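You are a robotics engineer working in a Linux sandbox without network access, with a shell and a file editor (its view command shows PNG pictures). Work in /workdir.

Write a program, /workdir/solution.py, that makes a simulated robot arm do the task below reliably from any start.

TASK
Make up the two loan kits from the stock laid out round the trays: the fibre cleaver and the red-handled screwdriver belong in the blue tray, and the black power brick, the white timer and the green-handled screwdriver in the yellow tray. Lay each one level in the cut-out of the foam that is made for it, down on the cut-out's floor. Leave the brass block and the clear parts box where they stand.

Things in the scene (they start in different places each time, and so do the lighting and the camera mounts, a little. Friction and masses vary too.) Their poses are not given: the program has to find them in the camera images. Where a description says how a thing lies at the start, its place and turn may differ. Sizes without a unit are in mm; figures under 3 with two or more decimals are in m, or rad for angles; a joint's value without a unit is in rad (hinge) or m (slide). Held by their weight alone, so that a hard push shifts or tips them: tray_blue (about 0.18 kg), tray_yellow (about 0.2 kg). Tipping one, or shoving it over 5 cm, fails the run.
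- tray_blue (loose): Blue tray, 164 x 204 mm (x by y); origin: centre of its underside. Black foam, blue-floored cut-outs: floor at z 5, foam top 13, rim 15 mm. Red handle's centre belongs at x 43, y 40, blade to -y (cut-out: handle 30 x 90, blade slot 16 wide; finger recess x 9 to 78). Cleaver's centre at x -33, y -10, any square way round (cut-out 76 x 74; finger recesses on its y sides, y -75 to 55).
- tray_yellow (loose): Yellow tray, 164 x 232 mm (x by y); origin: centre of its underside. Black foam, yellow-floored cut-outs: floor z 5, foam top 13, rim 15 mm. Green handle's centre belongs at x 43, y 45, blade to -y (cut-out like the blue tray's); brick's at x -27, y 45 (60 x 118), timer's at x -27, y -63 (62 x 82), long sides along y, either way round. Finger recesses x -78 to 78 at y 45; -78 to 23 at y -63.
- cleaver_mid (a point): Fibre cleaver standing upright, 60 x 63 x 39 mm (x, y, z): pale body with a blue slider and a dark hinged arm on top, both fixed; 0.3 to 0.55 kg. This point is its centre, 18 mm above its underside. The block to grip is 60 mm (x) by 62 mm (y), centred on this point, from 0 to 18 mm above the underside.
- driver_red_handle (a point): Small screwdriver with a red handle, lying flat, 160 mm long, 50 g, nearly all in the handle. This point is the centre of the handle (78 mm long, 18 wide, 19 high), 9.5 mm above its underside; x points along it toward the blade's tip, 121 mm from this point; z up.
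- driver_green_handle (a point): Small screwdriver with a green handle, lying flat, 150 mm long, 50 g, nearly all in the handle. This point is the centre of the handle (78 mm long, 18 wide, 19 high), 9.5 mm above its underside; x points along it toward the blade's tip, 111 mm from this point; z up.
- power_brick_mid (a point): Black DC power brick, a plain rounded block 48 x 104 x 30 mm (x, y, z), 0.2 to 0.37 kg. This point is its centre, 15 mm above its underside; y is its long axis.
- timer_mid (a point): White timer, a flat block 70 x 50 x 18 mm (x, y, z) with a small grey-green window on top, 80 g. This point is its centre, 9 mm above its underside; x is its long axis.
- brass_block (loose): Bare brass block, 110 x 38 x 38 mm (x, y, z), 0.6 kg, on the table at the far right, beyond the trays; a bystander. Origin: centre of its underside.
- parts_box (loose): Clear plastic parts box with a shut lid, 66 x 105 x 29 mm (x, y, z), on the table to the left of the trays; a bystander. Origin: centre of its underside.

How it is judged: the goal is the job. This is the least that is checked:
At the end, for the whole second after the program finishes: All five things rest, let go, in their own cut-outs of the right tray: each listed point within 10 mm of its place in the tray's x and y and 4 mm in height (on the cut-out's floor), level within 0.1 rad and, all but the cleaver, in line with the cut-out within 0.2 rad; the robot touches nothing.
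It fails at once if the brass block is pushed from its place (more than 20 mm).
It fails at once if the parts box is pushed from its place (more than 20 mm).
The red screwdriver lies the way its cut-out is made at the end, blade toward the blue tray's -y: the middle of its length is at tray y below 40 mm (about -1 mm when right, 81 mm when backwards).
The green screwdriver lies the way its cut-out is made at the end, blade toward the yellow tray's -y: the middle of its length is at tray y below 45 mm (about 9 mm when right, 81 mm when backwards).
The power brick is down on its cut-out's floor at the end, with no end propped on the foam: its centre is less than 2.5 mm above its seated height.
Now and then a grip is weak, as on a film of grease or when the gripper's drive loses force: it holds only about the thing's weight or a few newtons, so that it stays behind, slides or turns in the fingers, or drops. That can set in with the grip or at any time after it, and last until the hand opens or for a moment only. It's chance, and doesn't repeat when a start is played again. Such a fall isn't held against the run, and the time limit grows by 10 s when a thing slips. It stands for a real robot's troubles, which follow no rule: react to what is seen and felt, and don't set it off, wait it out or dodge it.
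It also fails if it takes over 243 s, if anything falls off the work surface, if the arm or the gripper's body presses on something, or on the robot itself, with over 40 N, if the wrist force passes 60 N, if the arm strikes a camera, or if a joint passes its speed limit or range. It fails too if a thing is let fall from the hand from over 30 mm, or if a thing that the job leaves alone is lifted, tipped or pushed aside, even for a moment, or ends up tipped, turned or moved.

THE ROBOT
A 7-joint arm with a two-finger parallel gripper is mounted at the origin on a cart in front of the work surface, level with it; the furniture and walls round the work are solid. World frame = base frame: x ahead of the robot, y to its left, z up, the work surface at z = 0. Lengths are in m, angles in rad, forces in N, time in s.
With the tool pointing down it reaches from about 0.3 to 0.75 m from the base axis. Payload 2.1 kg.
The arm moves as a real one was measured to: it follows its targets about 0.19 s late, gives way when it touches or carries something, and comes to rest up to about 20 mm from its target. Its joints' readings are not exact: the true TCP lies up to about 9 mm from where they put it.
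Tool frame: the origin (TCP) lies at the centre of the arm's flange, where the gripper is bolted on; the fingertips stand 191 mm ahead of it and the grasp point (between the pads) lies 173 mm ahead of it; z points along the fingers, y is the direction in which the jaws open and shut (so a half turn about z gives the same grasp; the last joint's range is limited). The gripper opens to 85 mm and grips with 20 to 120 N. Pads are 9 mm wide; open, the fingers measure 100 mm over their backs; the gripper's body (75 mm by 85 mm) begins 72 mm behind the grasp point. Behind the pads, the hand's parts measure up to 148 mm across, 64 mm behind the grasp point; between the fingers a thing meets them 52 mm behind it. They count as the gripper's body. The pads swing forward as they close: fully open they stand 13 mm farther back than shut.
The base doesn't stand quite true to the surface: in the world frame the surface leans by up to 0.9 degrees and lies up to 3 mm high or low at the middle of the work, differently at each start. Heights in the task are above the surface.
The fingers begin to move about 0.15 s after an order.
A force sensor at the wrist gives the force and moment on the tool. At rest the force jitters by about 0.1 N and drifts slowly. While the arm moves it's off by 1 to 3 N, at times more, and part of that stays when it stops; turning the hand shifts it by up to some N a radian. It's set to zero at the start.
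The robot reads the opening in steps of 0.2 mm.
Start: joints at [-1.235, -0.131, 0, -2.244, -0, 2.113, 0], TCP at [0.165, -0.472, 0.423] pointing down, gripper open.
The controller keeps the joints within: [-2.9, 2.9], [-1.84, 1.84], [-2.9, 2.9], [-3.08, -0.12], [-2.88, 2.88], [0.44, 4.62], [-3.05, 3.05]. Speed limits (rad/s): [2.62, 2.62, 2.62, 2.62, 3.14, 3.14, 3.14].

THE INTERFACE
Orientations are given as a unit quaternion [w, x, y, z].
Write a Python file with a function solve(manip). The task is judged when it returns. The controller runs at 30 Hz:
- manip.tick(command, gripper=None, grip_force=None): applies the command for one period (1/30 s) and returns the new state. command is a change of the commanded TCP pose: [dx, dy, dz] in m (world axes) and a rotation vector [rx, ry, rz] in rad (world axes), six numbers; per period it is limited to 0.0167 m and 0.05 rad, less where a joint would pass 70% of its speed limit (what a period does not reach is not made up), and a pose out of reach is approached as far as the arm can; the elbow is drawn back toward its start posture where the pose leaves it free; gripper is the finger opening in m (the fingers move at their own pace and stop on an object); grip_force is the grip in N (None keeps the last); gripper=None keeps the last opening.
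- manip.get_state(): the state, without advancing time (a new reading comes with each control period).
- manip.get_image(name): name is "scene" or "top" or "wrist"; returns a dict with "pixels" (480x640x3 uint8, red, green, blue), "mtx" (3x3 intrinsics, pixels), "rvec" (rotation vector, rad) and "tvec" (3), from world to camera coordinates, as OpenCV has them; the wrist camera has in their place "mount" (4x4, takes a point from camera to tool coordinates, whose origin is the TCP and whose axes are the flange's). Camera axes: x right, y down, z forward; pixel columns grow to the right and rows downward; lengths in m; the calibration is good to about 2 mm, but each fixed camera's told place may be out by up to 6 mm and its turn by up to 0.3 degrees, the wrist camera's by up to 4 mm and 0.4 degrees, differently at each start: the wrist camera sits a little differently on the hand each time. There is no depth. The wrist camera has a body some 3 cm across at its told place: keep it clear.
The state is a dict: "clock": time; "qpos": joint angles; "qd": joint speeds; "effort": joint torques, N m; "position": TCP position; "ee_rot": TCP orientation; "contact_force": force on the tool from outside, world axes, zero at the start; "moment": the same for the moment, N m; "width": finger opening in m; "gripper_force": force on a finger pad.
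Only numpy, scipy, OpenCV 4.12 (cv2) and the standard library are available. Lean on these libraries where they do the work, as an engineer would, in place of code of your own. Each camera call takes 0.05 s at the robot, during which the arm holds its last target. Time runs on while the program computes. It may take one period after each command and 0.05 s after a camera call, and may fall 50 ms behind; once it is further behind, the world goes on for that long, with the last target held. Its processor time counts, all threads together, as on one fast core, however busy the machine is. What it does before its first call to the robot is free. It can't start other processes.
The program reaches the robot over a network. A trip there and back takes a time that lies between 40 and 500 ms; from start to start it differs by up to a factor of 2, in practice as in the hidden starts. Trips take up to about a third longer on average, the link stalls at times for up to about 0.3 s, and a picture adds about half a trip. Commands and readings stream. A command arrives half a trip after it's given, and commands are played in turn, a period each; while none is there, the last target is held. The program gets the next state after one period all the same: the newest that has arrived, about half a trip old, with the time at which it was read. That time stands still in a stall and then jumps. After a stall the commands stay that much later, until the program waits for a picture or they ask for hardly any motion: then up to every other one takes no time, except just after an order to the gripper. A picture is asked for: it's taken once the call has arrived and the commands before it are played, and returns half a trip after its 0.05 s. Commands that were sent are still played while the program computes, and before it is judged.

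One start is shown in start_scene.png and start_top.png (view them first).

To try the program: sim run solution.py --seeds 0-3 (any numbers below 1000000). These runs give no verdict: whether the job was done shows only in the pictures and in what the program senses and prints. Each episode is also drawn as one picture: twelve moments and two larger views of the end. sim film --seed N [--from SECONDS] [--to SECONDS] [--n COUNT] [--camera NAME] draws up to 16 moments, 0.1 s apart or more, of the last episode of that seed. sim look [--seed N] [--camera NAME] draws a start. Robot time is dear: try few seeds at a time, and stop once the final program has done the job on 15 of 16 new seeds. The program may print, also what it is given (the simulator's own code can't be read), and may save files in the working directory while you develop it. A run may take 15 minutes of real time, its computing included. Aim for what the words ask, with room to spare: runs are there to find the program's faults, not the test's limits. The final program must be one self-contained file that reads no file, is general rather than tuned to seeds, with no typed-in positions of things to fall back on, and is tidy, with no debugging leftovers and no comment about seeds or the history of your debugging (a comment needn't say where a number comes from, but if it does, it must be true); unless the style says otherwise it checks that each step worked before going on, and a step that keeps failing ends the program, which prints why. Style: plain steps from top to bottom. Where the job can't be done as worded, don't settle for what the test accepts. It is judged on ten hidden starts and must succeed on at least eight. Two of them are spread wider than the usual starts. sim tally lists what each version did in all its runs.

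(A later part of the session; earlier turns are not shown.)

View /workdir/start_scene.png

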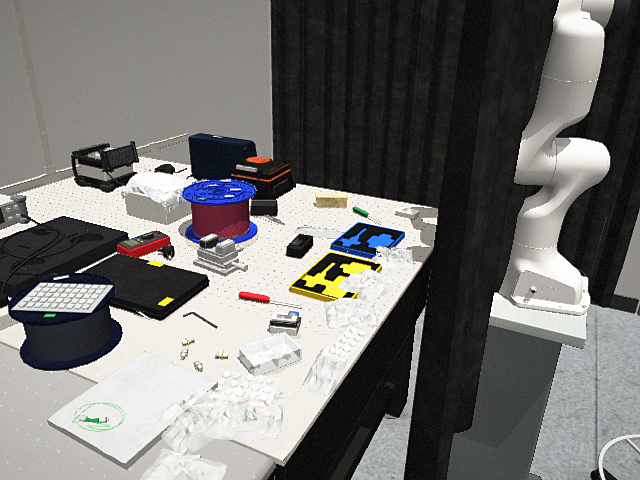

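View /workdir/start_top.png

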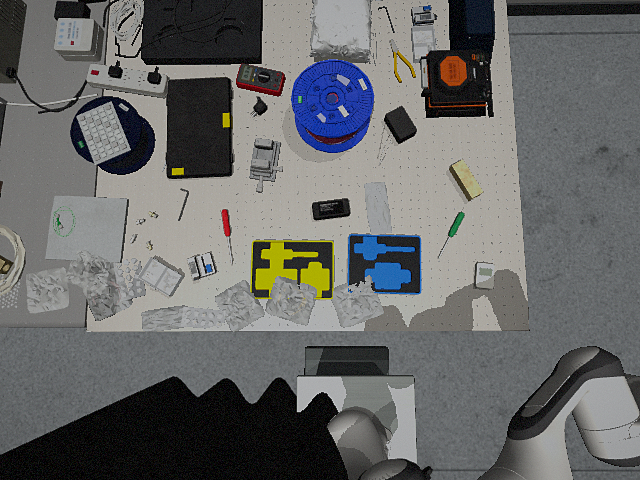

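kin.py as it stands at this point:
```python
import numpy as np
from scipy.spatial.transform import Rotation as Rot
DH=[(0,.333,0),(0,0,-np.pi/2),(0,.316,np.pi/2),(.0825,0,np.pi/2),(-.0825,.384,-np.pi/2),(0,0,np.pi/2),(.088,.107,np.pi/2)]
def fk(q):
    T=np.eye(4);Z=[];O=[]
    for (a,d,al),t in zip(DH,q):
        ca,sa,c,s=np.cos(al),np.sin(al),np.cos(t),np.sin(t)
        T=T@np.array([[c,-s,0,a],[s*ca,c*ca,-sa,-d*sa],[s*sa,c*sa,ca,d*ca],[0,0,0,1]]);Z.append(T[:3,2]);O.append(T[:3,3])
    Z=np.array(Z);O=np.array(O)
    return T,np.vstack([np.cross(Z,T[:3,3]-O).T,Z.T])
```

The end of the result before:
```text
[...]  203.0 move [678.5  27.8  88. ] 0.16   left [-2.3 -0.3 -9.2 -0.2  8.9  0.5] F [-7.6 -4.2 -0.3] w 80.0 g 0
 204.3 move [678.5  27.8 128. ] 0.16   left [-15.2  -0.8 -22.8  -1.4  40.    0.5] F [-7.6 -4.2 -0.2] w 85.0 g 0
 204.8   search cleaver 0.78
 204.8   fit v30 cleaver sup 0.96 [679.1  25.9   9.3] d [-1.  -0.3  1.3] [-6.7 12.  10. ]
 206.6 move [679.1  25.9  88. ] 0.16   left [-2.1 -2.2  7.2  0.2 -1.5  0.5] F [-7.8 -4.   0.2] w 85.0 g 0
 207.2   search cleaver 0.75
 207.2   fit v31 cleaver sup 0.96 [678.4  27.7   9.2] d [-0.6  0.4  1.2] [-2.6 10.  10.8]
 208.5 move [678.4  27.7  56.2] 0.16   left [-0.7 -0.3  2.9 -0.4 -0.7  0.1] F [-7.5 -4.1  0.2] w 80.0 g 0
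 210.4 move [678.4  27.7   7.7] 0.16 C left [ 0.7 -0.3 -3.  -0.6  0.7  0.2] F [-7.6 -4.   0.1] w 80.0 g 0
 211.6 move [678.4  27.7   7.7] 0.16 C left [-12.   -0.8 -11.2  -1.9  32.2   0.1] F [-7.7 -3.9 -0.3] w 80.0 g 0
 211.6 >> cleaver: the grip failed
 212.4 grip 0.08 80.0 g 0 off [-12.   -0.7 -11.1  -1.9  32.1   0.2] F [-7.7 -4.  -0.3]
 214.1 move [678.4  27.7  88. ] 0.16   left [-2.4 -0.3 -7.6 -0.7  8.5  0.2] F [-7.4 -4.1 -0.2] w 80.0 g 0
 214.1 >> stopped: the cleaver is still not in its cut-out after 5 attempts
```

```bash
cd /workdir; cat > idn.py <<'E'
exec(open('solution.py').read())
import pickle,glob
from kin import fk
np.set_printoptions(precision=1,suppress=True,linewidth=190)
V,T=pickle.load(open(glob.glob('data/run000*.pkl')[0],'rb'))
d=np.zeros(7);g0=T[0][1];q=T[0][2]['qpos'];rows=[]
def ik(W,q):
    q=q.copy()
    for _ in range(4):
        F,J=fk(q);dx=np.r_[W[:3,3]-F[:3,3],Rotation.from_matrix(W[:3,:3]@F[:3,:3].T).as_rotvec()]
        q+=np.insert(np.linalg.solve(np.delete(J,2,1),dx),2,0)
    return q
for aim,g,s in T:
    J=fingertip_jacobian(q);d=np.clip(d+np.clip(np.linalg.pinv(J)@(g-g0)/.002,-.4,.4),-1,1);g0=g
    W=tool_pose(g+J@(FRICTION_LAG*d));q=s['qpos'];rows.append(np.r_[s['clock'],ik(W,q),q,d])
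R=np.array(rows);np.save('data/id0.npy',R)
def plot(R,t0,t1,js=(1,3,5,4,6)):
    m=(R[:,0]>t0)&(R[:,0]<t1);r=R[m];out=[]
    for j in js:
        im=np.full((330,1800,3),255,'u1');lo=min(r[:,1+j].min(),r[:,8+j].min());hi=max(r[:,1+j].max(),r[:,8+j].max())
        Y=lambda v:320-(v-lo)/(hi-lo)*310
        for v in np.arange(lo,hi,.02): cv2.line(im,(0,int(Y(v))),(1800,int(Y(v))),(220,220,220))
        for c,col in ((1+j,(0,0,255)),(8+j,(255,0,0))): cv2.polylines(im,[np.c_[(r[:,0]-t0)/(t1-t0)*1800,Y(r[:,c])].astype('i4')],False,col,2)
        cv2.putText(im,'q%d'%(j+1),(5,20),0,.7,(0,0,0));out.append(im)
    return np.vstack(out)
cv2.imwrite('m.png',plot(R,158.5,185));cv2.imwrite('m2.png',plot(R,120,150))
E
python3 idn.py
```

View /workdir/m.png

View /workdir/m2.png

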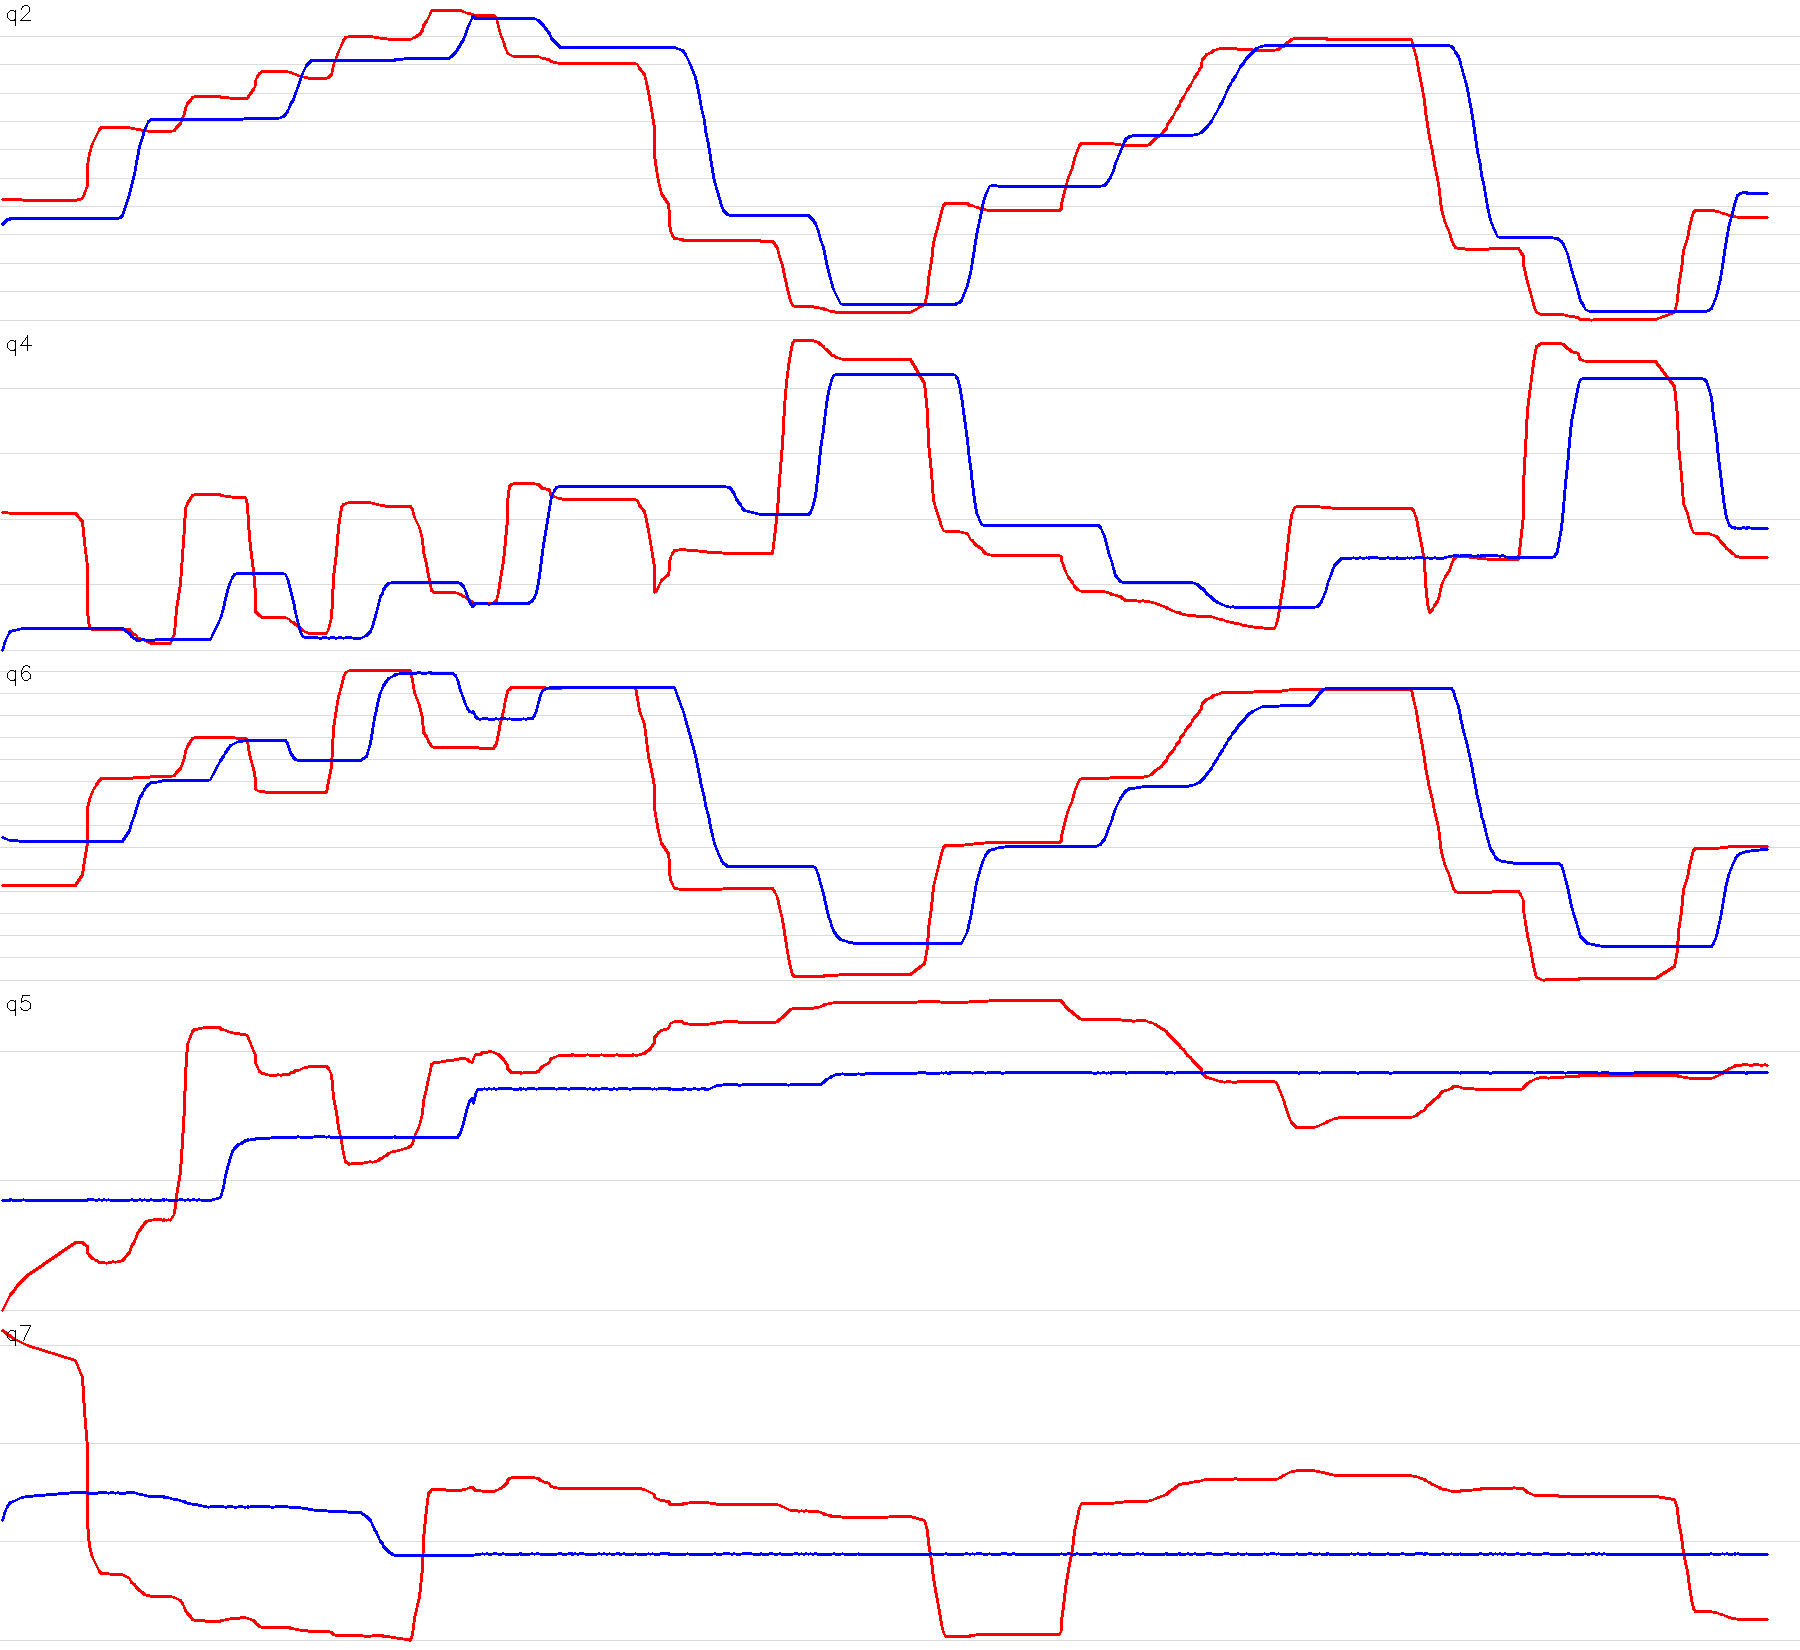

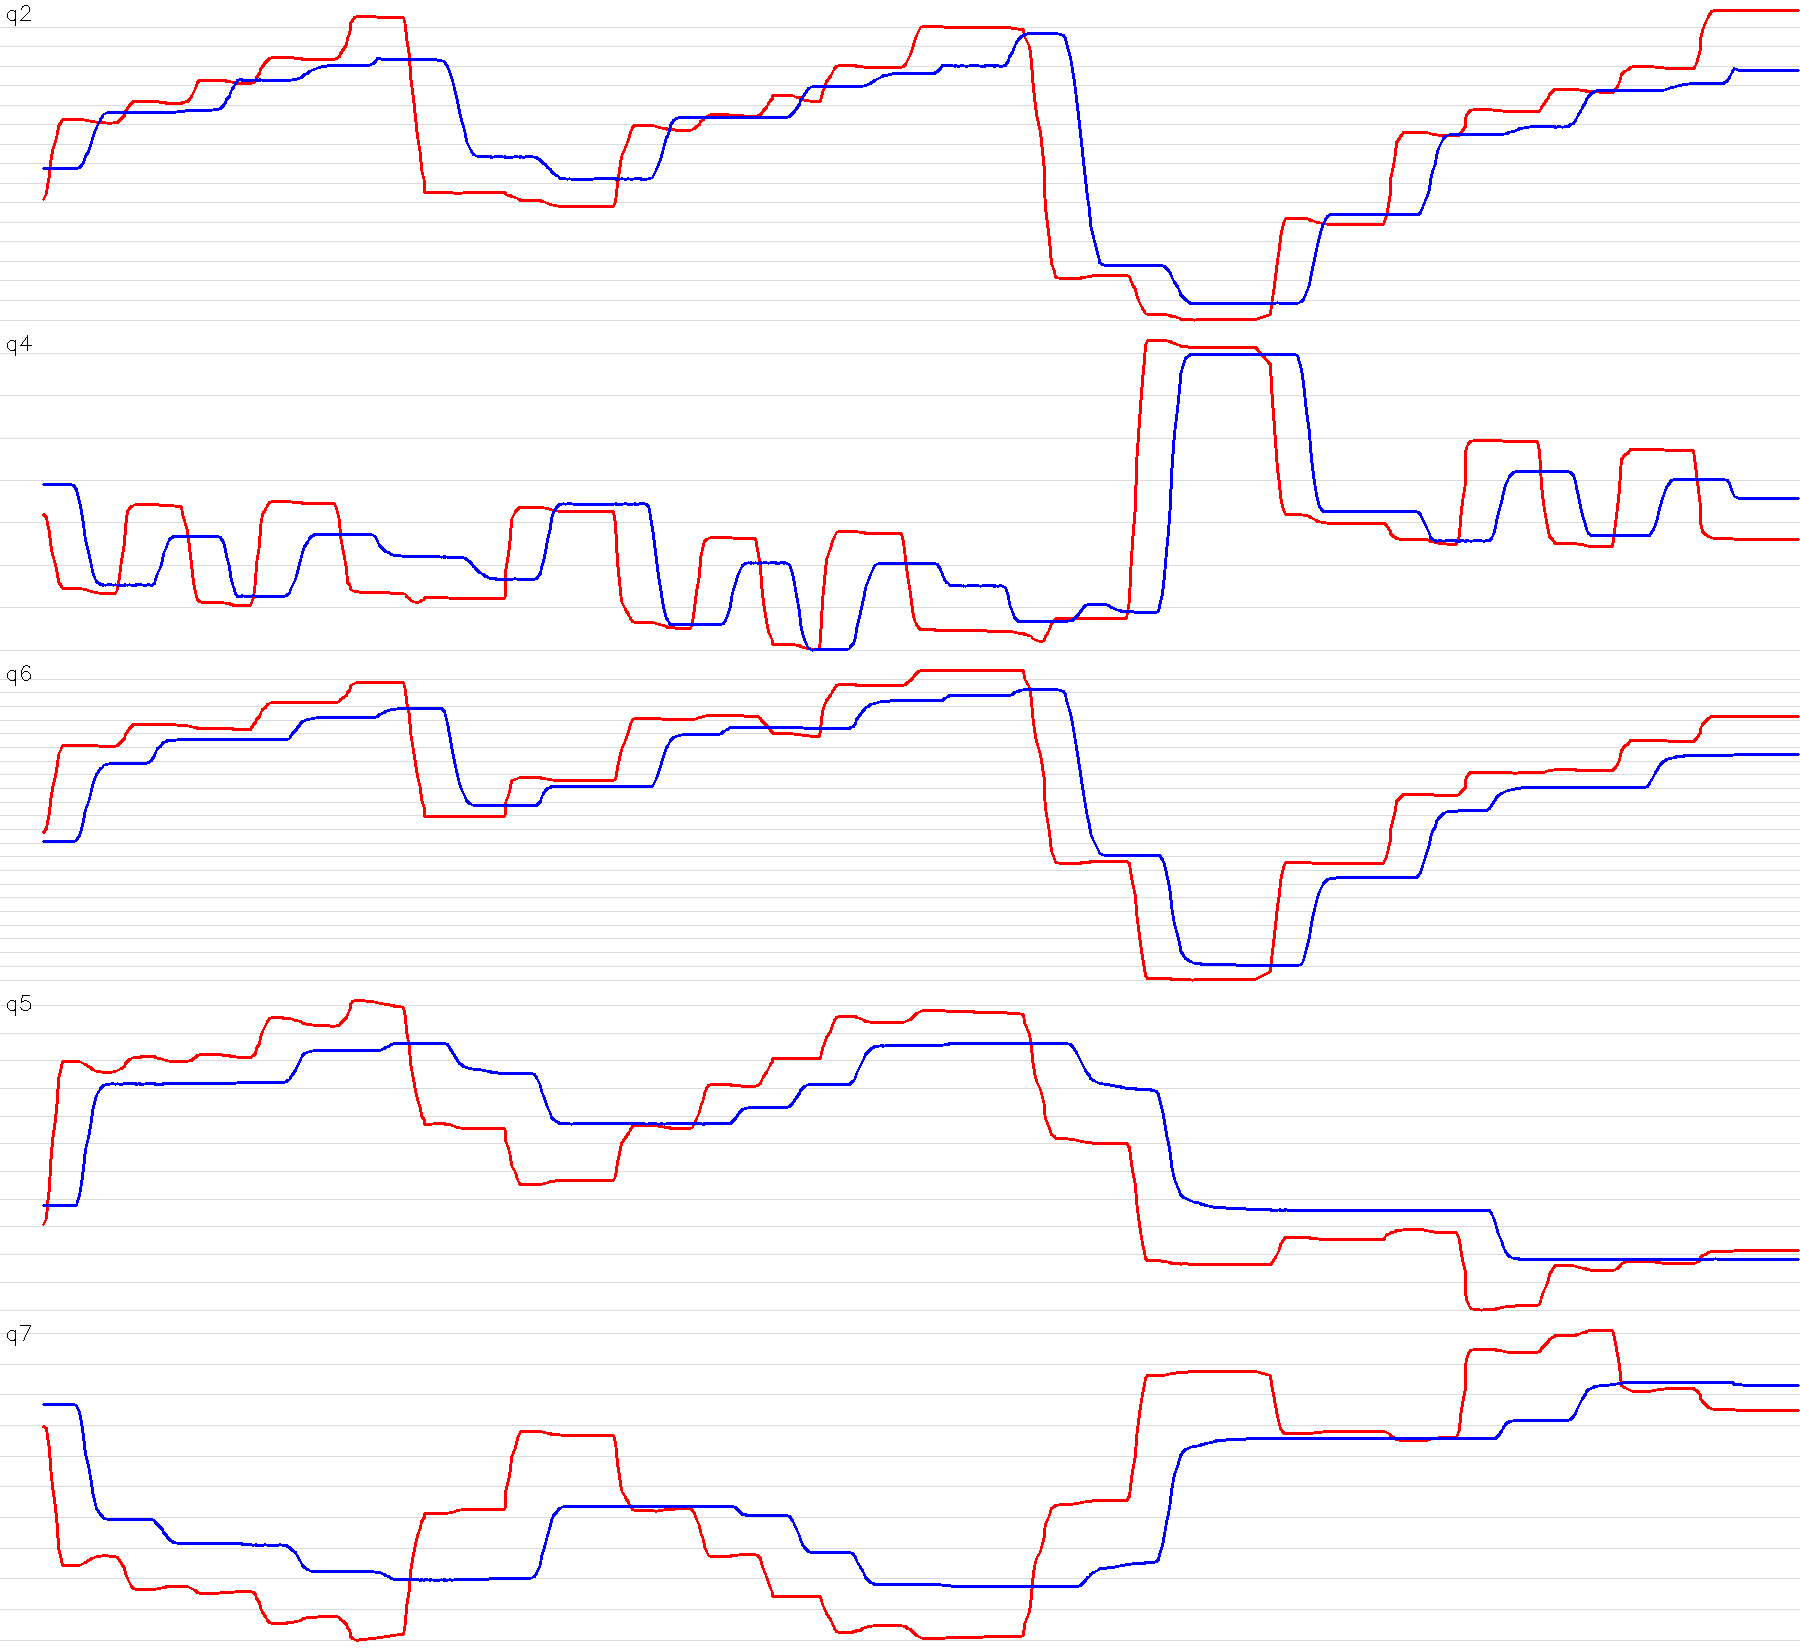

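```bash
cd /workdir; cat > idn2.py <<'E'
import numpy as np
np.set_printoptions(precision=1,suppress=True,linewidth=190)
R=np.load('data/id0.npy');qt=R[:,1:8];q=R[:,8:15]
mv=np.abs(np.diff(qt,axis=0)).max(1)>1.2e-3
rest=[i for i in range(30,len(R)-2) if mv[i] and not mv[i-14:i].any()]
for j in (0,1,3,4,5,6):
    X=[];y=[];sm=[]
    for a,b in zip(rest,rest[1:]):
        d=q[b,j]-q[a,j]
        if abs(d)>.004 and not(R[b,0] in ()):
            X.append([np.sign(d),1,q[b,1],q[b,3]]);y.append(qt[b,j]-q[b,j]);sm.append(abs(d))
    X=np.array(X);y=np.array(y)*1e3;sm=np.array(sm);w=np.ones(len(y))
    for _ in range(10):
        c=np.linalg.lstsq(X*w[:,None],y*w,rcond=None)[0];r=y-X@c;w=1/np.sqrt(1+(r/3)**2)
    print('q%d'%(j+1),len(y),c,'mad',np.median(abs(r)).round(1),'by size',[ (c[0]+np.median((r*X[:,0])[(sm>a)&(sm<=b)])).round(1) for a,b in((0,.015),(.015,.05),(.05,.15),(.15,9))])
E
python3 idn2.py 2>&1 | grep -v -i warn
```

```text
  return _methods._mean(a, axis=axis, dtype=dtype,
  ret = ret.dtype.type(ret / rcount)
q1 29 [  1.3 -33.3  21.2 -11.6] mad 1.5 by size [np.float64(1.1), np.float64(1.8), np.float64(nan), np.float64(0.5)]
q2 88 [  3.5 -77.7  36.3 -27.3] mad 7.9 by size [np.float64(15.8), np.float64(3.4), np.float64(1.5), np.float64(7.5)]
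q4 91 [  9.1 -65.1  40.8 -25.4] mad 2.9 by size [np.float64(8.6), np.float64(9.2), np.float64(8.3), np.float64(12.7)]
q5 28 [ 19.7 -91.9  55.5 -32. ] mad 6.9 by size [np.float64(18.1), np.float64(21.1), np.float64(19.5), np.float64(17.4)]
q6 92 [ 15.3 -48.2   6.5 -20. ] mad 4.2 by size [np.float64(10.9), np.float64(14.7), np.float64(16.5), np.float64(14.7)]
q7 33 [ 31.   41.8 -40.4  13.8] mad 2.7 by size [np.float64(31.0), np.float64(29.8), np.float64(30.5), np.float64(14.4)]
```

```bash
cd /workdir; cat > show.py <<'E'
exec(open('solution.py').read());exec(open('tools.py').read())
import sys,glob
V,T=pickle.load(open(glob.glob('data/run%03d*.pkl'%int(sys.argv[1]))[0],'rb'))
tr,st,b=make_things();E={t.name:t.edges for t in tr+st}
ims=[]
for i in map(int,sys.argv[2:]):
    d=V[i];v=View(d['pic'],d['cam']);v.px=d['pic']['pixels'];img=None;best={}
    for f in d['fits']:
        if f[0] in E and (f[0] not in best or f[2]>best[f[0]][2]+.1): best[f[0]]=f
    for n,f in best.items():
        v.hidden=f[4];img,_=draw(v,E[n],f[1],img,S=1.5)
    if img is None: img=cv2.resize(v.px[...,::-1],None,fx=1.5,fy=1.5)
    cv2.putText(img,'%d t=%.1f'%(i,d['t']),(5,25),0,.8,(0,0,255),2);ims.append(img)
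cv2.imwrite('m.png',grid(ims,2))
E
python3 show.py 0 5 12 17 8 20 22
```

View /workdir/m.png

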